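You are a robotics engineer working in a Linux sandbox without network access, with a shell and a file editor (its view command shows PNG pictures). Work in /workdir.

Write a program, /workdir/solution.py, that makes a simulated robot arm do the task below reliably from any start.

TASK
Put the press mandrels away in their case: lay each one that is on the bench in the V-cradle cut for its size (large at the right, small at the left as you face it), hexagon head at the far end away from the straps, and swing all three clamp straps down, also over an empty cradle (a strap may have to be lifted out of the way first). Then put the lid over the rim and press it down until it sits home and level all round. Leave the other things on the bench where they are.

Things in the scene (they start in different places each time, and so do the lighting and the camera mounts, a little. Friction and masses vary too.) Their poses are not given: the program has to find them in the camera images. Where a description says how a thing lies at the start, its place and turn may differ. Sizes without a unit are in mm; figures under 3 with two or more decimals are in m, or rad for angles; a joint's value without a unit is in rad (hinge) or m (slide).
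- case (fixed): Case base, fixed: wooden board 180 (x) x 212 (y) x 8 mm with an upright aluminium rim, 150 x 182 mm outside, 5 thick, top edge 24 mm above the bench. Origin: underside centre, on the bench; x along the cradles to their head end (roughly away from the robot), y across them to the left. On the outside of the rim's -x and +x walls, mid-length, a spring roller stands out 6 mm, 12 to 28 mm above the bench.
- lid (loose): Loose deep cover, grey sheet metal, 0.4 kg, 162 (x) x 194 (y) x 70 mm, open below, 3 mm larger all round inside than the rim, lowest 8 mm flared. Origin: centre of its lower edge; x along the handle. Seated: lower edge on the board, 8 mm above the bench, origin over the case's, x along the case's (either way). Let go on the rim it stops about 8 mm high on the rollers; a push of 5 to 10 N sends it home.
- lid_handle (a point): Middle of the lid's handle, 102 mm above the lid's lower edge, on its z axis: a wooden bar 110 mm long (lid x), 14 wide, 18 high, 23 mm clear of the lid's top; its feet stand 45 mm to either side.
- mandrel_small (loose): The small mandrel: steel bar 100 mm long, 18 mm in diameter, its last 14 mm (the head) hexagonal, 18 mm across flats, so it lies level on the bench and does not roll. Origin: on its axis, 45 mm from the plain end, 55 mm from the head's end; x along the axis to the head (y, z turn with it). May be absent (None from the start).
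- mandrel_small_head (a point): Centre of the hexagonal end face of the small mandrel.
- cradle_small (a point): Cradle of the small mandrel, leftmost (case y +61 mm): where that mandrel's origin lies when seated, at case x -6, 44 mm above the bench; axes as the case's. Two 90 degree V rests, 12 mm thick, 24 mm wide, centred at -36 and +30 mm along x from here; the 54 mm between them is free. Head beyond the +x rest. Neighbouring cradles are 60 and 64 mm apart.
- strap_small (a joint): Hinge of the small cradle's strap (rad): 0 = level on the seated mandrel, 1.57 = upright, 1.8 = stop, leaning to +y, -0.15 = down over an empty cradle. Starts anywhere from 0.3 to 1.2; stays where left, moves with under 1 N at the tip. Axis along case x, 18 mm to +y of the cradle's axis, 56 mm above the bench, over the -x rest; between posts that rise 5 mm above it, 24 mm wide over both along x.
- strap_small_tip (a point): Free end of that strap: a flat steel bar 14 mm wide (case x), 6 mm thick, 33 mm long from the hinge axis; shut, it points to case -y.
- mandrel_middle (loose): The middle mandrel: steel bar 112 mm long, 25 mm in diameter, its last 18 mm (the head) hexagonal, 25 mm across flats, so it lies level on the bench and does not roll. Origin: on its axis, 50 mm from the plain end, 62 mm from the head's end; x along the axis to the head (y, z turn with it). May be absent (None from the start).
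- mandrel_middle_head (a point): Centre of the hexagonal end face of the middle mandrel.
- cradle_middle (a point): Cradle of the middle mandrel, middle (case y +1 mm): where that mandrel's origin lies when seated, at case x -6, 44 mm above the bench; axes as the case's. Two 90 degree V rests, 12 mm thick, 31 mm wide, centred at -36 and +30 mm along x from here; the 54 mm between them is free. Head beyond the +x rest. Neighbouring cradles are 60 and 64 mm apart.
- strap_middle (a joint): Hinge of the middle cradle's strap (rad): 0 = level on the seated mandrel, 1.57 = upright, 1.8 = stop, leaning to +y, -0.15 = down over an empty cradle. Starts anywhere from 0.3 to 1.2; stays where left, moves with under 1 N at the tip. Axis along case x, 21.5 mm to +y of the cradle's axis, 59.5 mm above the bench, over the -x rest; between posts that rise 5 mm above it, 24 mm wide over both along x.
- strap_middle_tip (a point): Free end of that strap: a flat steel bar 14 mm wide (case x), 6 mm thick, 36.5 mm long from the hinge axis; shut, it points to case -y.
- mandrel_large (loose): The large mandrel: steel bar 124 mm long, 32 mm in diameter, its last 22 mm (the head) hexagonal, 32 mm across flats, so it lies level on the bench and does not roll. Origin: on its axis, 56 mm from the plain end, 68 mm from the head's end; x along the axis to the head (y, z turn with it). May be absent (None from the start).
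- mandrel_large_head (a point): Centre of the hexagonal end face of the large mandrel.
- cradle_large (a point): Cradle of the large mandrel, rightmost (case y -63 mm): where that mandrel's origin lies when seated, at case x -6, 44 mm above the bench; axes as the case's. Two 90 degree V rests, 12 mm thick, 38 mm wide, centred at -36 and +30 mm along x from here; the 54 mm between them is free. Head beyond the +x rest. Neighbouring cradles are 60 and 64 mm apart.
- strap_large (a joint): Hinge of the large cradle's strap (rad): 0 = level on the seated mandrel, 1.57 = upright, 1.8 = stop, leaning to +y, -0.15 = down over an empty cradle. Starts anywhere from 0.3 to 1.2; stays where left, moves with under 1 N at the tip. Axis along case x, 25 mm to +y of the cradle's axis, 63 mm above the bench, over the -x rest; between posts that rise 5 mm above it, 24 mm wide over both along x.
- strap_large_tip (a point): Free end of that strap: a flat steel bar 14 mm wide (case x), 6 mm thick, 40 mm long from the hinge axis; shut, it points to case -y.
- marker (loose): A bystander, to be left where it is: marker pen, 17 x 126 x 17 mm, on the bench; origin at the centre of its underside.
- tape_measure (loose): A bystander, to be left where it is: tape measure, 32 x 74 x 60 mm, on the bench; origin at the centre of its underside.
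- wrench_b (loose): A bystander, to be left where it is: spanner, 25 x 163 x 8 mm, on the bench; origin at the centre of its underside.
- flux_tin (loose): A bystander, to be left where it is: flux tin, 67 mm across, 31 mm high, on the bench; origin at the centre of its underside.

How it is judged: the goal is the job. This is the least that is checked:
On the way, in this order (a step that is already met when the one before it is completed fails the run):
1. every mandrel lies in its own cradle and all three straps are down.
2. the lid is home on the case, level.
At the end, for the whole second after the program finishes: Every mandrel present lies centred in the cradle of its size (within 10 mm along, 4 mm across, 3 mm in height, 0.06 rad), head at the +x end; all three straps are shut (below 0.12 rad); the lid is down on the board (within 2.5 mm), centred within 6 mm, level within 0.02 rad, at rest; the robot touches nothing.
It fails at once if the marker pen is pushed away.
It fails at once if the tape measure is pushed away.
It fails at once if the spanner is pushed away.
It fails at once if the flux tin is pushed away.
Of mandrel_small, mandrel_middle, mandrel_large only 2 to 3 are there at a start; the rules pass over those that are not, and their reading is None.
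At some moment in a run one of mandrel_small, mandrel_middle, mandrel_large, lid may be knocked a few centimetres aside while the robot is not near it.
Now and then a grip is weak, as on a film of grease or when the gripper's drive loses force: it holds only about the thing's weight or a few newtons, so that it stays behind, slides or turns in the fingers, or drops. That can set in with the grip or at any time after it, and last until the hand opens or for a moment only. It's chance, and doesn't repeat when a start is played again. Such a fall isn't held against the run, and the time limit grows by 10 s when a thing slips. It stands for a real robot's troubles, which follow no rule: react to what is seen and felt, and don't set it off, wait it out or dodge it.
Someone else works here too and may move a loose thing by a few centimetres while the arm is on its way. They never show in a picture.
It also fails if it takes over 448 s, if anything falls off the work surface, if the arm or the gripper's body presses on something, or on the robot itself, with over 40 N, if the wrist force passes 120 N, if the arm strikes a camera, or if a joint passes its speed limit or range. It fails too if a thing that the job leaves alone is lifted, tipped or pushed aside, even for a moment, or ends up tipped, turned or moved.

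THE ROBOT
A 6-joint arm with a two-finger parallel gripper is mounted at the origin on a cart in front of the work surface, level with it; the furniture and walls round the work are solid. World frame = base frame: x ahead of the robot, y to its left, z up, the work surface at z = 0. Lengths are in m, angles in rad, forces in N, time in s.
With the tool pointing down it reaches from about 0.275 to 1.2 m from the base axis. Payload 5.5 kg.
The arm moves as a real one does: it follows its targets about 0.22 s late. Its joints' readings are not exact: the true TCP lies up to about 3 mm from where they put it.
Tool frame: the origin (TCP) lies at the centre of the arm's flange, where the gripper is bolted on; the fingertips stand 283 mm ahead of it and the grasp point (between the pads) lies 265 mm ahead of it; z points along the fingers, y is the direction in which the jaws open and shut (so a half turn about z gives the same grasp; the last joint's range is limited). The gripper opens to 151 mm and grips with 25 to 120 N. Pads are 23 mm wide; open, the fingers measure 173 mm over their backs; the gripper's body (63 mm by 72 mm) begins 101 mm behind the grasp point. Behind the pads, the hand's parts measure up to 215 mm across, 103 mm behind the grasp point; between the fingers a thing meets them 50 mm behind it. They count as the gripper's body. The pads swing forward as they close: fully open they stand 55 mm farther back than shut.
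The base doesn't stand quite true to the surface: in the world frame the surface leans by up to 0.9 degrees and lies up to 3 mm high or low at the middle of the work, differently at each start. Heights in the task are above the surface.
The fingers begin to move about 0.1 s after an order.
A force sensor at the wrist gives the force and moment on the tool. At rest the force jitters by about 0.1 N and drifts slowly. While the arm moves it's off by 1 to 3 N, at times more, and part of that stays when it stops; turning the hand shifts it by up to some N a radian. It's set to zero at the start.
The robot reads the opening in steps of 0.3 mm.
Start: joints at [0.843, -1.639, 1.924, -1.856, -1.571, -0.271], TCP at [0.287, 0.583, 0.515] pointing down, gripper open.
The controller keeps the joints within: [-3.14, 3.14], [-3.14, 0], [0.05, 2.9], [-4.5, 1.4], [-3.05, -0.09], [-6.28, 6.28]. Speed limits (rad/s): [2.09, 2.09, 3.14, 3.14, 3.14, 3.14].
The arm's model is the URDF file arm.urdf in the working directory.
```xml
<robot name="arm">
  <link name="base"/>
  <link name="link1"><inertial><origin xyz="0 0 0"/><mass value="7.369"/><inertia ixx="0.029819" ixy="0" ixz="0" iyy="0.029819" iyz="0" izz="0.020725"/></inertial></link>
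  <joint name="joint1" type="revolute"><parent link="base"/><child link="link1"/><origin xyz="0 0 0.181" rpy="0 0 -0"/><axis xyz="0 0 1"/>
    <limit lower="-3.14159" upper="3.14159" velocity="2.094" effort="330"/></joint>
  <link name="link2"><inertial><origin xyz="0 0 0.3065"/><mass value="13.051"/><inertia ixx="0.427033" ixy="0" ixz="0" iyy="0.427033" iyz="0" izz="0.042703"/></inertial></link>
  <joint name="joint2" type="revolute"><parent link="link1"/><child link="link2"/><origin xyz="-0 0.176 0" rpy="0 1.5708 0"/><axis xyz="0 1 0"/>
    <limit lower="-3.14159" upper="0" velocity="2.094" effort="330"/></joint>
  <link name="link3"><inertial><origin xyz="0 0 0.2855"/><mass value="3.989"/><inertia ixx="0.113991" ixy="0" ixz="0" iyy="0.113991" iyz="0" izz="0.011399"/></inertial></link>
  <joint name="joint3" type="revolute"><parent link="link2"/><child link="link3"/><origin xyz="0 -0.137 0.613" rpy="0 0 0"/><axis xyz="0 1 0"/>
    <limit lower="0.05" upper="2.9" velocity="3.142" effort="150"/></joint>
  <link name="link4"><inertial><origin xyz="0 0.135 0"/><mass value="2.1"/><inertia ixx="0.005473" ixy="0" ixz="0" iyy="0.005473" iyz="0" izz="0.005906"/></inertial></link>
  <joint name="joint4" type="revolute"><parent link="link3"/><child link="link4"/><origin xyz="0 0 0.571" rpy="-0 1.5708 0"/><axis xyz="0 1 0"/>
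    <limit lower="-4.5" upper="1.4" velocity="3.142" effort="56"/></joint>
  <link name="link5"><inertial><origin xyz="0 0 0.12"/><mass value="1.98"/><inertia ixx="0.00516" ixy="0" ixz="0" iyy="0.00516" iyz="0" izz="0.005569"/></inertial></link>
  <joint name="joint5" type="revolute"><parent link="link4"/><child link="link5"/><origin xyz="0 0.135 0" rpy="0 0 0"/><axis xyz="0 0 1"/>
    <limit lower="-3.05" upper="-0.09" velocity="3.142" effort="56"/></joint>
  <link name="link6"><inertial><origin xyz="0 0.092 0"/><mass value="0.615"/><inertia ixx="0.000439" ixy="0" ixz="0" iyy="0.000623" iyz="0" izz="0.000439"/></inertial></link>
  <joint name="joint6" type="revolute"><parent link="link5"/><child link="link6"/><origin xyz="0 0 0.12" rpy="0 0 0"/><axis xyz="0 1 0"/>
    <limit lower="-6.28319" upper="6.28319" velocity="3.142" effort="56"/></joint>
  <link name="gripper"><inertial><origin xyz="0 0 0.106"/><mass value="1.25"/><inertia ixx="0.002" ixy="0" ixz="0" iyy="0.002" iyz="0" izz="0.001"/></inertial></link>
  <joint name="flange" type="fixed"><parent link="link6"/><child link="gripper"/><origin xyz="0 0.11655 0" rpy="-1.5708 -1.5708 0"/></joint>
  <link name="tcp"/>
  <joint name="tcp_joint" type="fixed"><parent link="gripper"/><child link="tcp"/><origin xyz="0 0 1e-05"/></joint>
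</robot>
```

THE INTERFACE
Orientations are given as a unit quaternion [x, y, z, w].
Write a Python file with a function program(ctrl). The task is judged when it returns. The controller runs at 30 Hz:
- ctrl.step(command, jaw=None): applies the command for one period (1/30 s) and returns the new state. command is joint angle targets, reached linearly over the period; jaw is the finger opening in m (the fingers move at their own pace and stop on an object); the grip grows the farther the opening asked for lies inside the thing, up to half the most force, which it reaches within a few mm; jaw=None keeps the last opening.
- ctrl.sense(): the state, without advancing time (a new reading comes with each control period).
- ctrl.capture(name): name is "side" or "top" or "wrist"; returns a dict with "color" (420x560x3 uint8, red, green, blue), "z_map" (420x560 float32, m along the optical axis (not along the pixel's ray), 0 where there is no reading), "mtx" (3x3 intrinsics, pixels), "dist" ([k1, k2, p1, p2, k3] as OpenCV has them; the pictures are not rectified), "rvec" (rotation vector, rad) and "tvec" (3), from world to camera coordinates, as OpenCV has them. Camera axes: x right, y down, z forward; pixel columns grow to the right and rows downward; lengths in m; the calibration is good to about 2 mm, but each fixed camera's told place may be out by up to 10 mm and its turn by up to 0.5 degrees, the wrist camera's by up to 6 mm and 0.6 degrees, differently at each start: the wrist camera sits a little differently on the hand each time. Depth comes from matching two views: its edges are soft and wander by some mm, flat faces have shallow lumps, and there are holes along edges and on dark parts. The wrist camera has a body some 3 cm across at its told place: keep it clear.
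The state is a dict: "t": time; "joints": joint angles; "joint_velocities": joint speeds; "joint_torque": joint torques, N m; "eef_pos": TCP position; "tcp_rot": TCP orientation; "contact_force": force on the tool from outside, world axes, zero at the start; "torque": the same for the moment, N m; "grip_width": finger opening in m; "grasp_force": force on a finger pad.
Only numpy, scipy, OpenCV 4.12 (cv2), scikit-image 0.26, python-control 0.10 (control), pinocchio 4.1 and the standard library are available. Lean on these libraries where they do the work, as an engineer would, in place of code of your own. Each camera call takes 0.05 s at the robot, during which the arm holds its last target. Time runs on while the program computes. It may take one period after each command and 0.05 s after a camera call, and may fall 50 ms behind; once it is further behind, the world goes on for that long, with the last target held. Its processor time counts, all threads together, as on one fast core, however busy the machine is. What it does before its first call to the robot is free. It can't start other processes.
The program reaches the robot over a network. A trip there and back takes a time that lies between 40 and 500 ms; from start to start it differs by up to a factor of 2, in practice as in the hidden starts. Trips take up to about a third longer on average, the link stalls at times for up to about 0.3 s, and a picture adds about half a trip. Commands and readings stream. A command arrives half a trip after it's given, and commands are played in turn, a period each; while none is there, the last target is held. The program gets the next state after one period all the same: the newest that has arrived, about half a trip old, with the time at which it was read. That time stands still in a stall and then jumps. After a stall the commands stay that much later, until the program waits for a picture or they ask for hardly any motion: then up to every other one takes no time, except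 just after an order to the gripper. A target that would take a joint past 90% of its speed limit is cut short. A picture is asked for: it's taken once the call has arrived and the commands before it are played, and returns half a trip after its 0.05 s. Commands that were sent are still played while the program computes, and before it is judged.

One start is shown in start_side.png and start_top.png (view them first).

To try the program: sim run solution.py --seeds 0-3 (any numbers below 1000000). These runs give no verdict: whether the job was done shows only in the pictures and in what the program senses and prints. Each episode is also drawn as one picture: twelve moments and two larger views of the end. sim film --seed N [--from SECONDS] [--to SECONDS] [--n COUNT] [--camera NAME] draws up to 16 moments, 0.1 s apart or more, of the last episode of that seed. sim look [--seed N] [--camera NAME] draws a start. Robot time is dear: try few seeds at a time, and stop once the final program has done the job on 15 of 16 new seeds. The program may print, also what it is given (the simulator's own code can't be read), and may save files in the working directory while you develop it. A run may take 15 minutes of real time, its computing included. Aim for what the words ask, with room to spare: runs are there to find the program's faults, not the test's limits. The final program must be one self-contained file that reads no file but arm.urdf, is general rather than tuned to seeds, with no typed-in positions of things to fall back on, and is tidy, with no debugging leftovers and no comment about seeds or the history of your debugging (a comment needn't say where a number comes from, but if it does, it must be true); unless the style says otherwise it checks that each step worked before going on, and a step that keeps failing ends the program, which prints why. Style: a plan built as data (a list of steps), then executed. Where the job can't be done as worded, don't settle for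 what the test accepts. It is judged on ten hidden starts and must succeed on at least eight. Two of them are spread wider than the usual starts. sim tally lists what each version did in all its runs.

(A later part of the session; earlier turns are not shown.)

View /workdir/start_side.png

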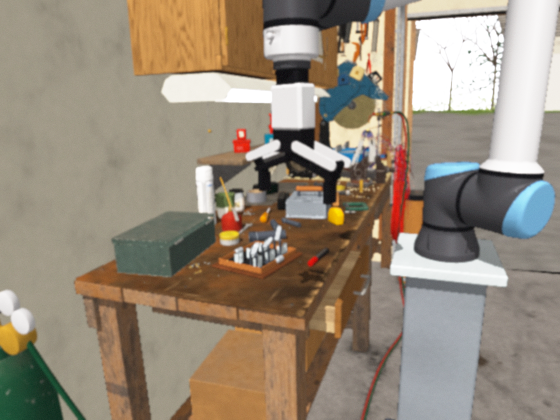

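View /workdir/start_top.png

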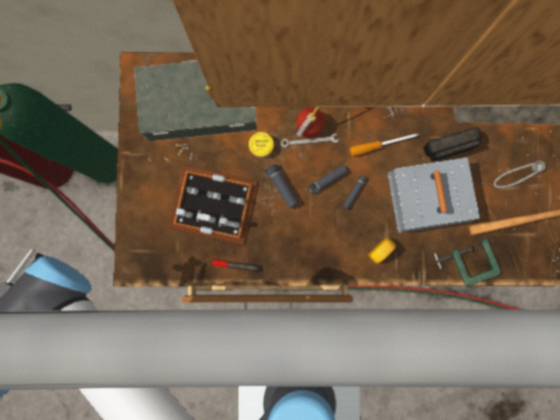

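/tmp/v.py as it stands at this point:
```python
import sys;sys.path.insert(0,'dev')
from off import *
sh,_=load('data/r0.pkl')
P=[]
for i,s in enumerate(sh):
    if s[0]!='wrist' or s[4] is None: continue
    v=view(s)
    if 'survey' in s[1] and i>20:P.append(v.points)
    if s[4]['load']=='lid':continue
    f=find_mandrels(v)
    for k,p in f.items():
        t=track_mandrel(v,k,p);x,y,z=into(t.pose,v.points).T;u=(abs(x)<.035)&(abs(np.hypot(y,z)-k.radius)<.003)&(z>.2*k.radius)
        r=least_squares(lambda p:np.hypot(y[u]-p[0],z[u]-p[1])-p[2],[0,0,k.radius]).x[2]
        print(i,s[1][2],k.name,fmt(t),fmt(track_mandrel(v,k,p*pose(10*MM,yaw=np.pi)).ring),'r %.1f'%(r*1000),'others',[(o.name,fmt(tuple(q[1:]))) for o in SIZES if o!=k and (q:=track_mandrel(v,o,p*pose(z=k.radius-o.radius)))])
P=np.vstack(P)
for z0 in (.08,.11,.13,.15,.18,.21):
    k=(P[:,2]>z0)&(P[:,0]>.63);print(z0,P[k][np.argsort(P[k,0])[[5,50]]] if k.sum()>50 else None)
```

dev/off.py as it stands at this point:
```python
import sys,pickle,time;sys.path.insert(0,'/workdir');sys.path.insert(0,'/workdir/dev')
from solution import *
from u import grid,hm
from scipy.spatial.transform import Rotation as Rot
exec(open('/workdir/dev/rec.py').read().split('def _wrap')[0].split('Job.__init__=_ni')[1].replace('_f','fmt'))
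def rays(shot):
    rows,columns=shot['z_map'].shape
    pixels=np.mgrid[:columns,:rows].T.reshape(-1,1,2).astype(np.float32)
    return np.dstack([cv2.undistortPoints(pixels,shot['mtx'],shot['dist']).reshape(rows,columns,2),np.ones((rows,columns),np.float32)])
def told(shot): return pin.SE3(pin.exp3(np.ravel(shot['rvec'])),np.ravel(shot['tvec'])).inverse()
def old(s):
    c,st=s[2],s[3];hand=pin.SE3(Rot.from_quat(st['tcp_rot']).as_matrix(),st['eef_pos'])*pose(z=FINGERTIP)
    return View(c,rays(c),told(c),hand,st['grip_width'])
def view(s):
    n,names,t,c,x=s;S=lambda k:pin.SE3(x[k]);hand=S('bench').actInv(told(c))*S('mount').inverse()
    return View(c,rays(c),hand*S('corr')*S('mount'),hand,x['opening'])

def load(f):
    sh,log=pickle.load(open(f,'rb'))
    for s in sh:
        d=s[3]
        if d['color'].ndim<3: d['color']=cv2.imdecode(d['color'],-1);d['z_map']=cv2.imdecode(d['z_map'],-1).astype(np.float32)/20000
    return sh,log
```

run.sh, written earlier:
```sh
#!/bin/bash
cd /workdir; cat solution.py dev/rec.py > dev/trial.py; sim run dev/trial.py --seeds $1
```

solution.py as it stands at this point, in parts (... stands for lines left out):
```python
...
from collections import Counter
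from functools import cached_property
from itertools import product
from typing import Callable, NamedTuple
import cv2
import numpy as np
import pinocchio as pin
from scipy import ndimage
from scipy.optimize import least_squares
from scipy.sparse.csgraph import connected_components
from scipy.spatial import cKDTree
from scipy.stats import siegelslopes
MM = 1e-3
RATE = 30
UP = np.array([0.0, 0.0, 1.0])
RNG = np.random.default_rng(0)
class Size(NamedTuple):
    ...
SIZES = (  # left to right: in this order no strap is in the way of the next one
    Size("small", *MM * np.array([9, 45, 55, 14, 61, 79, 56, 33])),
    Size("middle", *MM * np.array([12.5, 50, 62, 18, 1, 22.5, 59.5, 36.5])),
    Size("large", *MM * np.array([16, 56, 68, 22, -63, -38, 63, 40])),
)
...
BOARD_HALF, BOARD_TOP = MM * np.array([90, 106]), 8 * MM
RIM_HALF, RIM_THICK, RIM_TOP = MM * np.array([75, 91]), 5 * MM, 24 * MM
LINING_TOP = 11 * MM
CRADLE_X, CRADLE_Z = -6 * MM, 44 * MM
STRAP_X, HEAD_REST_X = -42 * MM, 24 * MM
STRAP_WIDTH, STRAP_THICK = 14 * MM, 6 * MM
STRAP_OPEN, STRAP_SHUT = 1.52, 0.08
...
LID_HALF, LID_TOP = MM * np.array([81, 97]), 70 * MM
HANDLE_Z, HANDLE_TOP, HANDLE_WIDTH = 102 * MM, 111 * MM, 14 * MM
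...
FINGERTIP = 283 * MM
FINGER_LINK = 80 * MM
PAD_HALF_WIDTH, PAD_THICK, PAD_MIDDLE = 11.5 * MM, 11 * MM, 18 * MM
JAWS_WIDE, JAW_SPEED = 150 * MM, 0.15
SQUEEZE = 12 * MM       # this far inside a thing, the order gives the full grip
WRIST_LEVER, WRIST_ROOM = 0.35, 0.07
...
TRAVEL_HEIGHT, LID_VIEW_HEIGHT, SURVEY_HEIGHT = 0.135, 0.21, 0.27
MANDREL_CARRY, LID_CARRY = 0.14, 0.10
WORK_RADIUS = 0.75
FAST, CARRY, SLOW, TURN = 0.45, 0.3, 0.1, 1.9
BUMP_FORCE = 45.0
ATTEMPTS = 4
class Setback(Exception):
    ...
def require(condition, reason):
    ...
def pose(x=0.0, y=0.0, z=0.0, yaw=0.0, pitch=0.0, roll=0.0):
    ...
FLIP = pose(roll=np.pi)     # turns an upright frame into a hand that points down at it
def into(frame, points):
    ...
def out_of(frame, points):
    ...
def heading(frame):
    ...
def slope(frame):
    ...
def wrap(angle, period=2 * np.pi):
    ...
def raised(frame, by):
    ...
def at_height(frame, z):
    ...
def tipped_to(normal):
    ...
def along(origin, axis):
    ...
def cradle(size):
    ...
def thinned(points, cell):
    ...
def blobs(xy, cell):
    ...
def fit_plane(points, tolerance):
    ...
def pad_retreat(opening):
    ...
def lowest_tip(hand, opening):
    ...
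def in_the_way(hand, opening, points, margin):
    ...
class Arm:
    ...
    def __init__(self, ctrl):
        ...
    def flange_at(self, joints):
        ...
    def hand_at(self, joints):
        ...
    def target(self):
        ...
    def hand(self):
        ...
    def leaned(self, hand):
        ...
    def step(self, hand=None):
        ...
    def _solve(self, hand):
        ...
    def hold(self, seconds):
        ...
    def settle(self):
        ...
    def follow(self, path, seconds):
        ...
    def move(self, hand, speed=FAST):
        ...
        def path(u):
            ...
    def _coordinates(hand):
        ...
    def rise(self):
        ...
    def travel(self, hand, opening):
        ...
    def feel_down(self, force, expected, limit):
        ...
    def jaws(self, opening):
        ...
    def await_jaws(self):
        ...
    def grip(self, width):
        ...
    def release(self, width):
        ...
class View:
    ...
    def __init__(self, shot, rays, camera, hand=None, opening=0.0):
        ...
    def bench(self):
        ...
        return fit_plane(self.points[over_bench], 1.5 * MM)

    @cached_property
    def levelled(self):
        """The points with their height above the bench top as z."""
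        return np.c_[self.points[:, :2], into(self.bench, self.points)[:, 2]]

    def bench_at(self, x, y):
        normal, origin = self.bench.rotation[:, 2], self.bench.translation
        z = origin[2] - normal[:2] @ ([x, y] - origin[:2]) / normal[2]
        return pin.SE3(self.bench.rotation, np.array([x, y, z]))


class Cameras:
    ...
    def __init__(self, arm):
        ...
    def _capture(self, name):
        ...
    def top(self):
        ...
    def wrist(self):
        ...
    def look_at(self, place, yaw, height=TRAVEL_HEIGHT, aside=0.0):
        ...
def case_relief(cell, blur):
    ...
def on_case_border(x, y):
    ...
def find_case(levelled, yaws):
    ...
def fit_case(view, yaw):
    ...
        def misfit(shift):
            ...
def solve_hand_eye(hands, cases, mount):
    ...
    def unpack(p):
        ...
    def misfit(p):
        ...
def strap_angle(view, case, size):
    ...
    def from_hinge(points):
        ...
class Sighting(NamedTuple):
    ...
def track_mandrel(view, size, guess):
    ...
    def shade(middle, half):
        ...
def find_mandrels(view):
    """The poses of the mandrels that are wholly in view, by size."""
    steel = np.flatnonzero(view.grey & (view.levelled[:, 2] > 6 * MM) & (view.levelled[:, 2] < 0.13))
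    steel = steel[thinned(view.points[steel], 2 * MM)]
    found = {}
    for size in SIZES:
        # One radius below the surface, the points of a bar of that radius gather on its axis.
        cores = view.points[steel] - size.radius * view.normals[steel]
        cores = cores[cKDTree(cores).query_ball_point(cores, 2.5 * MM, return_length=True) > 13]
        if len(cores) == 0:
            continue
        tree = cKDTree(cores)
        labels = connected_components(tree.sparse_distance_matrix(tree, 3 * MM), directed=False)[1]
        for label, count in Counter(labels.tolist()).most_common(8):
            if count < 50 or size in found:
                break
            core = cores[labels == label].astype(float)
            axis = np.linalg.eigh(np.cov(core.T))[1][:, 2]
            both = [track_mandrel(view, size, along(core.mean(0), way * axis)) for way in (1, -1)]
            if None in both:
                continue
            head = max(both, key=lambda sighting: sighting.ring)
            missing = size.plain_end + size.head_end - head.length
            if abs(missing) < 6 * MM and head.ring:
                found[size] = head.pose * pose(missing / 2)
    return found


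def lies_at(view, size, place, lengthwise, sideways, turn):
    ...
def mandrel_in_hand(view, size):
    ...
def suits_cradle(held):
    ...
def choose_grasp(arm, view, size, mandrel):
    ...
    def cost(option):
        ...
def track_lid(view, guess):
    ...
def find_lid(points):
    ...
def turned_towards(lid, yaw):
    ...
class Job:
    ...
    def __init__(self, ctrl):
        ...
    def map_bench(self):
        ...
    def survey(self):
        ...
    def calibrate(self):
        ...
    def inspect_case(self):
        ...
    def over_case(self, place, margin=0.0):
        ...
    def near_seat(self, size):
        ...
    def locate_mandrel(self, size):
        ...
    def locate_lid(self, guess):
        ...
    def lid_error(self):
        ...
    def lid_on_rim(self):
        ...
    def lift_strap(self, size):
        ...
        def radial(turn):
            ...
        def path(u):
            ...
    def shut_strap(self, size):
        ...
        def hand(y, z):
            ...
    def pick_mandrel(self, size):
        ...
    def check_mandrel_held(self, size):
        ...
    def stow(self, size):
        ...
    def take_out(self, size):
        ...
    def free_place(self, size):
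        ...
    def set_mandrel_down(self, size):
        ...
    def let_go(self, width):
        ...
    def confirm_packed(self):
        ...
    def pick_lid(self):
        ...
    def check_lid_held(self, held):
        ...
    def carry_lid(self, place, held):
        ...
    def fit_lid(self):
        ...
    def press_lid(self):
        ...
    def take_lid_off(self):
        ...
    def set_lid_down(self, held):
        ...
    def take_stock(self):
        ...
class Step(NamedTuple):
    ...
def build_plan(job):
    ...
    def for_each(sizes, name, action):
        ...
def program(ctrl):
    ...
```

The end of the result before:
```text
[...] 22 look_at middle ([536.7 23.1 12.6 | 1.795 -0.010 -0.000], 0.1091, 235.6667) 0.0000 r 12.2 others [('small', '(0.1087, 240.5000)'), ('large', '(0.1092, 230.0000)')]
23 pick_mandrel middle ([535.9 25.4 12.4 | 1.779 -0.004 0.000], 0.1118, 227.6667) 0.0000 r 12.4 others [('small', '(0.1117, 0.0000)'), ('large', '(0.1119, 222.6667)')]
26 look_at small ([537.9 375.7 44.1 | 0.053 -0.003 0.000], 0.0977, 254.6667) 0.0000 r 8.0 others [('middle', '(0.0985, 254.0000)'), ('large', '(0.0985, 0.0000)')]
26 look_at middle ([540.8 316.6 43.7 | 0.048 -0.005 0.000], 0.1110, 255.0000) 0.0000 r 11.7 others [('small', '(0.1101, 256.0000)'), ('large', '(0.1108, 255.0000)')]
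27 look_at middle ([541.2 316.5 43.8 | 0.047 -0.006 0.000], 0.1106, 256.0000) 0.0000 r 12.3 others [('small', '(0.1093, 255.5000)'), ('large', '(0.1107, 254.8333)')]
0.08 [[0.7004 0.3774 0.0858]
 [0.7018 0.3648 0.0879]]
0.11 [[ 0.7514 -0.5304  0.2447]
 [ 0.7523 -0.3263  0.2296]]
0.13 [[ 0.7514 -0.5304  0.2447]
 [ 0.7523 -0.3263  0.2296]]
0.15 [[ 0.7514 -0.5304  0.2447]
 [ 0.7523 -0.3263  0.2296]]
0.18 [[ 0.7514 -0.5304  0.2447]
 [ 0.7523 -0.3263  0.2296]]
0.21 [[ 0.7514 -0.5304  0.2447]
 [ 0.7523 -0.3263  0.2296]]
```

```bash
cd /workdir; python3 - <<'E'
s=open('solution.py').read()
def rep(a,b):
    global s
    assert s.count(a)==1,a
    s=s.replace(a,b)
rep('''    def bench_at(self, x, y):''','''    def shows(self, place):
        """Whether this place is in the picture with nothing in front of it."""
        distance = np.linalg.norm(place - self.eye)
        x, y, z = into(along(self.eye, place - self.eye), self.points).T
        cone = np.hypot(y, z) < 5 * MM * x / distance
        return cone.any() and not self.fringe[cone].any() and x[cone].min() > distance - 8 * MM

    def bench_at(self, x, y):''')
rep('''            if abs(missing) < 6 * MM and head.ring:
                found[size] = head.pose * pose(missing / 2)
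''','''            place = head.pose * pose(missing / 2)
            beyond = [[-size.plain_end - 7 * MM, 0, size.radius], [size.head_end + 7 * MM, 0, size.radius]]
            if head.ring and -4 * MM < missing < 7 * MM and all(map(view.shows, out_of(place, np.array(beyond)))):
                found[size] = place
''')
open('solution.py','w').write(s)
E
python3 /tmp/v.py | cut -c1-100;  time dev/run.sh 1-3
```

```text
4 survey small ([493.3 -131.7 13.6 | 0.480 -0.003 -0.000], 0.0963, 125.1667) 0.0000 r 7.1 others [('
4 survey middle ([535.7 21.6 17.7 | 1.785 -0.021 0.000], 0.1081, 221.5000) 0.0000 r 11.2 others [('s
5 survey small ([495.3 -131.7 13.5 | 0.503 0.007 0.000], 0.0991, 219.5000) 0.0000 r 7.6 others [('mi
15 look_at small ([430.3 -116.9 9.1 | 0.346 0.000 -0.000], 0.0993, 234.6667) 139.1667 r 7.7 others [
17 look_at small ([428.0 -117.9 9.2 | 0.348 -0.003 0.000], 0.0967, 239.6667) 0.0000 r 8.5 others [('
21 look_at small ([538.0 375.8 44.1 | 0.049 -0.004 0.000], 0.0996, 256.0000) 0.0000 r 7.9 others [('
22 look_at middle ([536.7 23.1 12.6 | 1.795 -0.010 -0.000], 0.1091, 235.6667) 0.0000 r 12.2 others [
26 look_at small ([537.9 375.7 44.1 | 0.053 -0.003 0.000], 0.0977, 254.6667) 0.0000 r 8.0 others [('
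26 look_at middle ([540.8 316.6 43.7 | 0.048 -0.005 0.000], 0.1110, 255.0000) 0.0000 r 11.7 others [
27 look_at middle ([541.2 316.5 43.8 | 0.047 -0.006 0.000], 0.1106, 256.0000) 0.0000 r 12.3 others [
0.08 [[0.7004 0.3774 0.0858]
 [0.7018 0.3648 0.0879]]
0.11 [[ 0.7514 -0.5304  0.2447]
 [ 0.7523 -0.3263  0.2296]]
0.13 [[ 0.7514 -0.5304  0.2447]
 [ 0.7523 -0.3263  0.2296]]
0.15 [[ 0.7514 -0.5304  0.2447]
 [ 0.7523 -0.3263  0.2296]]
0.18 [[ 0.7514 -0.5304  0.2447]
 [ 0.7523 -0.3263  0.2296]]
0.21 [[ 0.7514 -0.5304  0.2447]
 [ 0.7523 -0.3263  0.2296]]
seed 1: ran (174.25 s, 11.38 s of it while the program computed)
  peaks (forces smoothed over 0.04 s; joint_speed as a share of its limit): {'wrist_N': 31.95, 'joint_speed': 0.71}; upsets: ['mandrel_large knocked at 41.4 s']
  printed:
       0.0 s  map the bench
                 . map_bench ((0.5043, 0.3744, -0.4351), (0.6274, 0.1563))
       0.0 s  find the things
                 . survey ({small:[484.4 1.9 10.8 | 1.075 0.006 0.000], large:[564.1 -72.6 16.8 | 2.118 -0.016 -0.000]}, [458.2 -248.9 0.2 | -0.199 0.001 -0.001])
      13.3 s  calibrate the wrist camera
                 . solve_hand_eye ([1.8 4.2 0.3 | -0.002 0.002 -0.004], [461.3 262.3 2.2 | 0.223 0.010 0.002], 0.0003)
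                 . feel_down (0.0000, 0.0095)
      35.0 s  inspect the case
                 . inspect_case ({small:1.1700, middle:1.1800, large:0.9500}, ())
      37.8 s  lift the small strap
                 . inspect_case ({small:1.7000, middle:1.1700, large:0.9600}, ())
      45.5 s  lift the large strap
                 . inspect_case ({small:1.6900, middle:1.1800, large:1.6200}, ())
      53.1 s  stow the small mandrel
                 . choose_grasp ([476.8 12.2 8.6 | 1.227 0.004 -0.000], [-3.0 0.0 -6.8 | 0.000 -0.000 3.142], 0.0260)
                 . mandrel_in_hand [4.4 0.0 -5.8 | 0.000 0.019 3.142]
                 . mandrel_in_hand [4.1 0.0 -5.7 | 0.000 0.022 3.142]
                 . feel_down (0.0060, 0.0073)
                 . inspect_case ({small:1.6800, middle:1.1500, large:1.6200}, (small))
      74.3 s  stow the large mandrel
                 . choose_grasp ([545.3 -25.4 15.8 | 2.023 -0.009 0.000], [4.0 -0.0 -13.6 | 0.000 0.000 3.142], 0.0520)
                 . mandrel_in_hand [-3.3 0.0 -12.7 | 0.000 0.007 3.142]
                 . mandrel_in_hand [-3.4 0.0 -12.9 | 0.000 0.002 3.142]
                 . feel_down (0.0060, 0.0067)
                 . inspect_case ({small:1.7000, middle:1.1700, large:1.6000}, (small, large))
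      95.3 s  shut the small strap
                 . feel_down (0.0030, 0.0030)
                 . inspect_case ({small:0.0000, middle:1.1600, large:1.6000}, (small, large))
     103.7 s  shut the middle strap
                 . feel_down (0.0050, 0.0057)
                 . inspect_case ({small:0.0100, middle:-0.1500, large:1.6200}, (small, large))
     112.8 s  shut the large strap
                 . feel_down (0.0030, 0.0031)
                 . inspect_case ({small:0.0100, middle:-0.1500, large:0.0000}, (small, large))
     121.4 s  confirm that all is packed
                 . inspect_case ({small:0.0100, middle:-0.1500, large:0.0000}, (small, large))
                 . survey ({}, [461.7 -246.7 0.2 | -0.198 0.001 -0.001])
     135.8 s  put the lid over the rim
                 . locate_lid ([462.3 -248.5 0.6 | -0.198 -0.001 -0.001], (0.5108, 0.4219, -0.0074, 0.0016))
                 . check_lid_held [0.6 -0.4 84.8 | -0.004 -0.002 -3.141]
                 . check_lid_held [0.5 -0.2 84.8 | -0.005 -0.002 -3.141]
                 . feel_down (0.0160, 0.0216)
                 . locate_lid ([462.2 262.6 8.2 | 0.221 -0.000 0.003], (0.0010, 0.0020, 0.0002, 0.0026))
     164.5 s  press the lid home
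                 . feel_down (0.0042, 0.0043)
                 . locate_lid ([462.2 262.5 8.2 | 0.224 -0.000 0.002], (0.0009, 0.0006, 0.0002, 0.0021))
    Done: the mandrels are strapped in and the lid is home.
    data/run_22347_116.pkl
seed 2: ran (176.02 s, 14.54 s of it while the program computed)
  peaks (forces smoothed over 0.04 s; joint_speed as a share of its limit): {'wrist_N': 31.38, 'joint_speed': 0.65}; upsets: ['mandrel_middle was moved 19 mm at 18.2 s', 'lid knocked at 55.0 s']
  printed:
       0.0 s  map the bench
                 . map_bench ((0.5177, 0.3649, -0.4226), (0.6277, 0.1411))
       0.0 s  find the things
                 . survey ({middle:[555.1 100.2 10.7 | -3.075 0.005 0.000], large:[518.2 -155.3 11.9 | 1.743 -0.009 0.000]}, [527.4 -342.7 0.3 | -0.003 0.001 0.000])
      12.7 s  calibrate the wrist camera
                 . solve_hand_eye ([3.7 -1.2 -0.2 | -0.009 -0.001 0.004], [501.5 262.4 0.8 | 0.164 -0.007 0.010], 0.0003)
                 . feel_down (0.0000, 0.0068)
      33.8 s  inspect the case
                 . inspect_case ({small:0.8600, middle:0.4200, large:0.3300}, ())
      36.5 s  lift the middle strap
                 . inspect_case ({small:0.8500, middle:1.5800, large:0.3300}, ())
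      44.4 s  lift the large strap
                 . inspect_case ({small:0.8400, middle:1.5800, large:1.6400}, ())
      52.5 s  stow the middle mandrel
                 . choose_grasp ([567.8 94.6 12.1 | -3.082 0.001 0.000], [3.8 0.0 -10.9 | 0.000 0.017 -3.141], 0.0450)
                 . mandrel_in_hand [-3.5 0.0 -10.8 | 0.000 0.027 3.142]
                 . mandrel_in_hand [-2.9 0.0 -10.8 | 0.000 0.029 3.142]
                 . feel_down (0.0060, 0.0062)
                 . inspect_case ({small:0.8500, middle:1.5800, large:1.6200}, (middle))
      74.1 s  stow the large mandrel
                 . choose_grasp ([515.5 -151.6 15.9 | 1.734 -0.011 0.000], [4.0 0.0 -13.6 | 0.000 -0.000 3.142], 0.0520)
                 . mandrel_in_hand [-2.6 0.0 -13.7 | 0.000 -0.003 3.142]
                 . mandrel_in_hand [-2.6 0.0 -13.6 | 0.000 -0.002 3.142]
                 . feel_down (0.0060, 0.0061)
                 . inspect_case ({small:0.8500, middle:1.6000, large:1.6400}, (middle, large))
      99.4 s  shut the small strap
                 . feel_down (0.0050, 0.0052)
                 . inspect_case ({small:-0.1200, middle:1.6200, large:1.6400}, (middle, large))
     108.2 s  shut the middle strap
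                 . feel_down (0.0030, 0.0031)
                 . inspect_case ({small:-0.1200, middle:0.0100, large:1.6400}, (middle, large))
     116.8 s  shut the large strap
                 . feel_down (0.0030, 0.0030)
                 . inspect_case ({small:-0.1200, middle:0.0100, large:0.0100}, (middle, large))
     125.2 s  confirm that all is packed
                 . inspect_case ({small:-0.1200, middle:0.0100, large:0.0200}, (middle, large))
                 . survey ({}, [499.5 -307.1 0.4 | 0.000 0.001 -0.000])
     139.8 s  put the lid over the rim
                 . locate_lid ([500.4 -308.9 0.7 | 0.009 -0.001 -0.002], (0.5713, 0.1549, -0.0073, 0.0022))
                 . check_lid_held [0.3 -0.1 84.3 | -0.003 -0.002 -3.142]
                 . check_lid_held [0.3 -0.1 84.3 | -0.003 -0.002 -3.141]
                 . feel_down (0.0160, 0.0211)
                 . locate_lid ([501.9 262.7 8.7 | 0.165 -0.004 0.001], (0.0005, 0.0009, 0.0007, 0.0042))
     166.5 s  press the lid home
                 . feel_down (0.0047, 0.0048)
                 . locate_lid ([502.1 262.5 8.3 | 0.166 0.000 0.002], (0.0007, 0.0018, 0.0003, 0.0017))
    Done: the mandrels are strapped in and the lid is home.
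    data/run_22336_45.pkl
seed 3: ran (279.93 s, 16.2 s of it while the program computed)
  peaks (forces smoothed over 0.04 s; joint_speed as a share of its limit): {'wrist_N': 30.01, 'joint_speed': 0.7}; upsets: ['mandrel_small was moved 25 mm at 7.4 s', 'lid knocked at 34.5 s']
  printed:
       0.0 s  map the bench
                 . map_bench ((0.5038, 0.3568, -0.4356), (0.6138, 0.1426))
       0.0 s  find the things
                 . survey ({middle:[464.0 119.6 13.0 | 0.183 -0.025 0.000], small:[532.9 -53.5 9.5 | 1.659 -0.019 -0.000], large:[567.2 24.0 17.7 | -0.077 -0.018 0.000]}, [484.7 -264.2 0.0 | 1.387 0.001 0.000])
      14.1 s  calibrate the wrist camera
                 . solve_hand_eye ([-1.1 0.2 0.3 | -0.006 0.002 -0.005], [529.2 332.2 2.8 | -0.101 -0.017 0.007], 0.0003)
                 . feel_down (0.0000, 0.0113)
      38.6 s  inspect the case
                 . inspect_case ({small:0.7800, middle:1.0000, large:0.6600}, ())
      41.4 s  lift the small strap
                 . inspect_case ({small:1.6500, middle:1.0100, large:0.6600}, ())
      49.2 s  lift the middle strap
                 . inspect_case ({small:1.5900, middle:1.5900, large:0.6600}, ())
      57.0 s  lift the large strap
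                 . inspect_case ({small:1.6500, middle:1.7500, large:1.6300}, ())
      64.8 s  stow the small mandrel
                 . choose_grasp ([534.0 -52.4 9.1 | 1.658 -0.000 0.000], [4.0 0.0 -7.2 | 0.000 0.000 3.142], 0.0380)
                 . mandrel_in_hand None
              setback: it sits askew in the fingers
      74.9 s  take stock
                 . mandrel_in_hand None
                 . feel_down (0.0650, 0.0701)
                 . inspect_case ({small:1.6300, middle:1.6000, large:1.6300}, ())
     104.7 s  stow the small mandrel
                 . choose_grasp ([441.9 -13.0 9.1 | -0.782 -0.005 0.000], [4.0 0.0 -7.1 | 0.000 -0.000 3.142], 0.0380)
                 . mandrel_in_hand None
              setback: it sits askew in the fingers
     115.5 s  take stock
                 . mandrel_in_hand None
                 . feel_down (0.0650, 0.0701)
                 . inspect_case ({small:1.6300, middle:1.5900, large:1.6300}, ())
     141.1 s  stow the small mandrel
                 . choose_grasp ([440.4 -11.8 9.2 | -0.779 0.004 0.000], [4.0 0.0 -7.3 | 0.000 0.000 3.142], 0.0380)
                 . mandrel_in_hand [-3.6 0.0 -6.0 | 0.000 0.016 3.142]
                 . mandrel_in_hand [-3.8 0.0 -6.1 | 0.000 0.012 3.142]
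                 . feel_down (0.0060, 0.0070)
                 . inspect_case ({small:1.6400, middle:1.5900, large:1.6300}, (small))
     164.2 s  stow the middle mandrel
                 . choose_grasp ([464.9 119.6 12.4 | 0.186 -0.006 0.000], [4.0 -0.0 -11.0 | 0.000 0.000 3.142], 0.0450)
                 . mandrel_in_hand [-2.7 0.0 -10.2 | 0.000 0.003 3.142]
                 . mandrel_in_hand [-2.7 0.0 -10.2 | 0.000 0.003 3.142]
                 . feel_down (0.0060, 0.0070)
                 . inspect_case ({small:1.6200, middle:1.7500, large:1.6300}, (small, middle))
     185.0 s  stow the large mandrel
                 . choose_grasp ([569.2 24.5 16.0 | -0.077 -0.006 0.000], [5.1 0.1 -13.6 | -0.000 -0.078 -3.136], 0.0520)
                 . choose_grasp ([569.0 24.6 16.0 | -0.079 -0.008 0.000], [5.0 0.1 -13.6 | -0.000 -0.076 -3.136], 0.0520)
                 . mandrel_in_hand [-3.7 0.0 -13.1 | 0.000 -0.077 3.142]
                 . mandrel_in_hand [-3.6 0.0 -13.0 | 0.000 -0.075 3.142]
                 . feel_down (0.0060, 0.0068)
                 . inspect_case ({small:1.6400, middle:1.5900, large:1.6300}, (small, middle, large))
     212.4 s  shut the small strap
                 . feel_down (0.0030, 0.0031)
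                 . inspect_case ({small:0.0100, middle:1.7100, large:1.6300}, (small, middle, large))
     220.9 s  shut the middle strap
                 . feel_down (0.0030, 0.0031)
                 . inspect_case ({small:0.0100, middle:0.0100, large:1.6200}, (small, middle, large))
     229.3 s  shut the large strap
                 . feel_down (0.0030, 0.0030)
                 . inspect_case ({small:0.0100, middle:0.0000, large:0.0000}, (small, middle, large))
     237.8 s  confirm that all is packed
                 . inspect_case ({small:0.0100, middle:0.0000, large:-0.0100}, (small, middle, large))
     239.3 s  put the lid over the rim
                 . locate_lid ([468.5 -211.2 0.9 | 1.466 0.000 -0.000], (0.5468, 1.5667, -0.0071, 0.0002))
                 . check_lid_held [0.4 0.0 85.0 | -0.006 -0.002 -3.141]
                 . check_lid_held [0.3 0.2 85.0 | -0.004 -0.002 -3.142]
                 . feel_down (0.0160, 0.0217)
                 . locate_lid ([529.9 333.2 8.3 | -0.101 0.001 0.002], (0.0012, 0.0005, 0.0003, 0.0019))
     269.8 s  press the lid home
                 . feel_down (0.0043, 0.0043)
                 . locate_lid ([530.0 333.0 8.3 | -0.098 -0.000 0.001], (0.0011, 0.0028, 0.0003, 0.0013))
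    Done: the mandrels are strapped in and the lid is home.
    data/run_22579_89.pkl
seed 1 drawn, picture: /workdir/pics/film_8_1.png
seed 2 drawn, picture: /workdir/pics/film_8_2.png
seed 3 drawn, picture: /workdir/pics/film_8_3.png
3 run

real	12m29.663s
user	0m0.048s
sys	0m0.018s
```

```bash
cd /workdir; cat > /tmp/v.py <<'E'
import sys;sys.path.insert(0,'dev')
from off import *
ims=[]
sh,_=load('data/run_22579_89.pkl')
for i,s in enumerate(sh):
    if (s[4] and s[4]['load']=='small' and s[2]<125) or 185<s[2]<200:
        print(i,s[1][2],s[2]);ims.append(s[3]['color'][...,::-1]);v=view(s)
        k=SIZES[0] if s[2]<130 else SIZES[2]
        g=v.hand*pose(-.004,0,-.006)*FLIP if s[2]<130 else pin.SE3(s[4]['loose']['large'])
        print(fmt(g),fmt(track_mandrel(v,k,g)))
        x,y,z=into(g,v.points).T;u=(abs(y)<.004)&(abs(z-k.radius)<.003)&(abs(x)<.08);print(v.grey[u].mean(),u.sum(),[int(np.median(v.brightness[u&(abs(x-a)<.001)])) if (u&(abs(x-a)<.001)).any() else -1 for a in np.arange(.02,.07,.002)])
sh,_=load('data/run_22347_116.pkl')
for i,s in enumerate(sh):
    if 54<s[2]<61: ims.append(s[3]['color'][...,::-1])
cv2.imwrite('/tmp/a.png',grid(ims,4))
E
python3 /tmp/v.py
```

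View /tmp/a.png

View /workdir/pics/film_8_3.png

```text
18 check_mandrel_held 75.3917
[533.9 -52.3 138.6 | 1.658 -0.000 0.000] ([533.9 -52.7 138.9 | 1.666 -0.007 -0.000], 0.0214, 0.0000)
1.0 556 [-1, -1, -1, -1, -1, -1, -1, 80, 129, 98, 77, 77, 76, 76, 79, 80, 78, 78, -1, -1, -1, -1, -1, -1, -1]
19 set_mandrel_down 76.6667
[533.9 -52.3 145.8 | 1.658 -0.000 0.000] ([533.9 -52.2 146.2 | 1.659 -0.006 0.000], 0.0220, 0.0000)
1.0 580 [-1, -1, -1, -1, -1, -1, -1, 79, 128, 97, 77, 77, 76, 76, 80, 80, 79, 78, -1, -1, -1, -1, -1, -1, -1]
25 check_mandrel_held 116.075
[441.9 -13.0 138.1 | -0.782 -0.004 -0.000] ([441.6 -12.5 138.4 | -0.780 -0.008 0.000], 0.0213, 0.0000)
1.0 579 [-1, -1, -1, -1, -1, -1, -1, 87, 114, 66, 65, 66, 64, 66, 68, 67, 66, 93, -1, -1, -1, -1, -1, -1, -1]
26 set_mandrel_down 117.375
[441.8 -12.9 145.8 | -0.782 -0.004 -0.000] ([441.7 -12.5 146.0 | -0.782 -0.009 0.000], 0.0215, 0.0000)
1.0 578 [-1, -1, -1, -1, -1, -1, -1, 87, 113, 66, 65, 65, 64, 66, 67, 67, 65, 70, -1, -1, -1, -1, -1, -1, -1]
38 look_at 185.6
[568.1 24.1 16.1 | -0.079 -0.009 0.000] ([569.0 26.7 13.2 | -0.108 -0.061 0.000], 0.0405, 255.6667)
1.0 127 [-1, -1, -1, -1, -1, 189, 189, 188, 185, 189, 188, 219, 255, 213, 144, 144, 153, 158, 171, 170, 170, 164, 160, 154, -1]
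39 look_at 188.425
[568.1 24.1 16.1 | -0.079 -0.009 0.000] ([568.5 24.6 16.0 | -0.077 -0.006 0.000], 0.1226, 242.6667)
1.0 1293 [75, 75, 75, 74, 75, 75, 75, 75, 75, 75, 75, 176, 254, 151, 123, 128, 136, 142, 148, 146, 144, 139, 132, 123, -1]
40 pick_mandrel 191.5333
[569.2 24.5 16.0 | -0.077 -0.006 0.000] ([569.3 24.4 15.9 | -0.083 -0.006 0.000], 0.1232, 0.0000)
1.0 2074 [71, 71, 71, 70, 71, 71, 70, 71, 71, 80, 142, 191, 136, 126, 123, 126, 137, 143, 139, 137, 132, 125, 120, 96, -1]
41 look_at 194.125
[569.2 24.5 16.0 | -0.077 -0.006 0.000] ([568.2 24.6 16.0 | -0.079 -0.008 0.000], 0.1223, 243.6667)
1.0 1280 [75, 74, 75, 75, 75, 74, 75, 75, 75, 74, 126, 251, 205, 135, 133, 135, 145, 150, 146, 144, 140, 134, 127, 108, -1]
42 pick_mandrel 197.4833
[569.0 24.6 16.0 | -0.079 -0.008 0.000] ([569.0 24.4 15.9 | -0.079 -0.006 0.000], 0.1232, 147.0000)
1.0 2082 [71, 71, 71, 71, 71, 70, 71, 71, 70, 81, 143, 168, 142, 126, 124, 129, 137, 143, 140, 137, 132, 128, 122, 106, -1]
```

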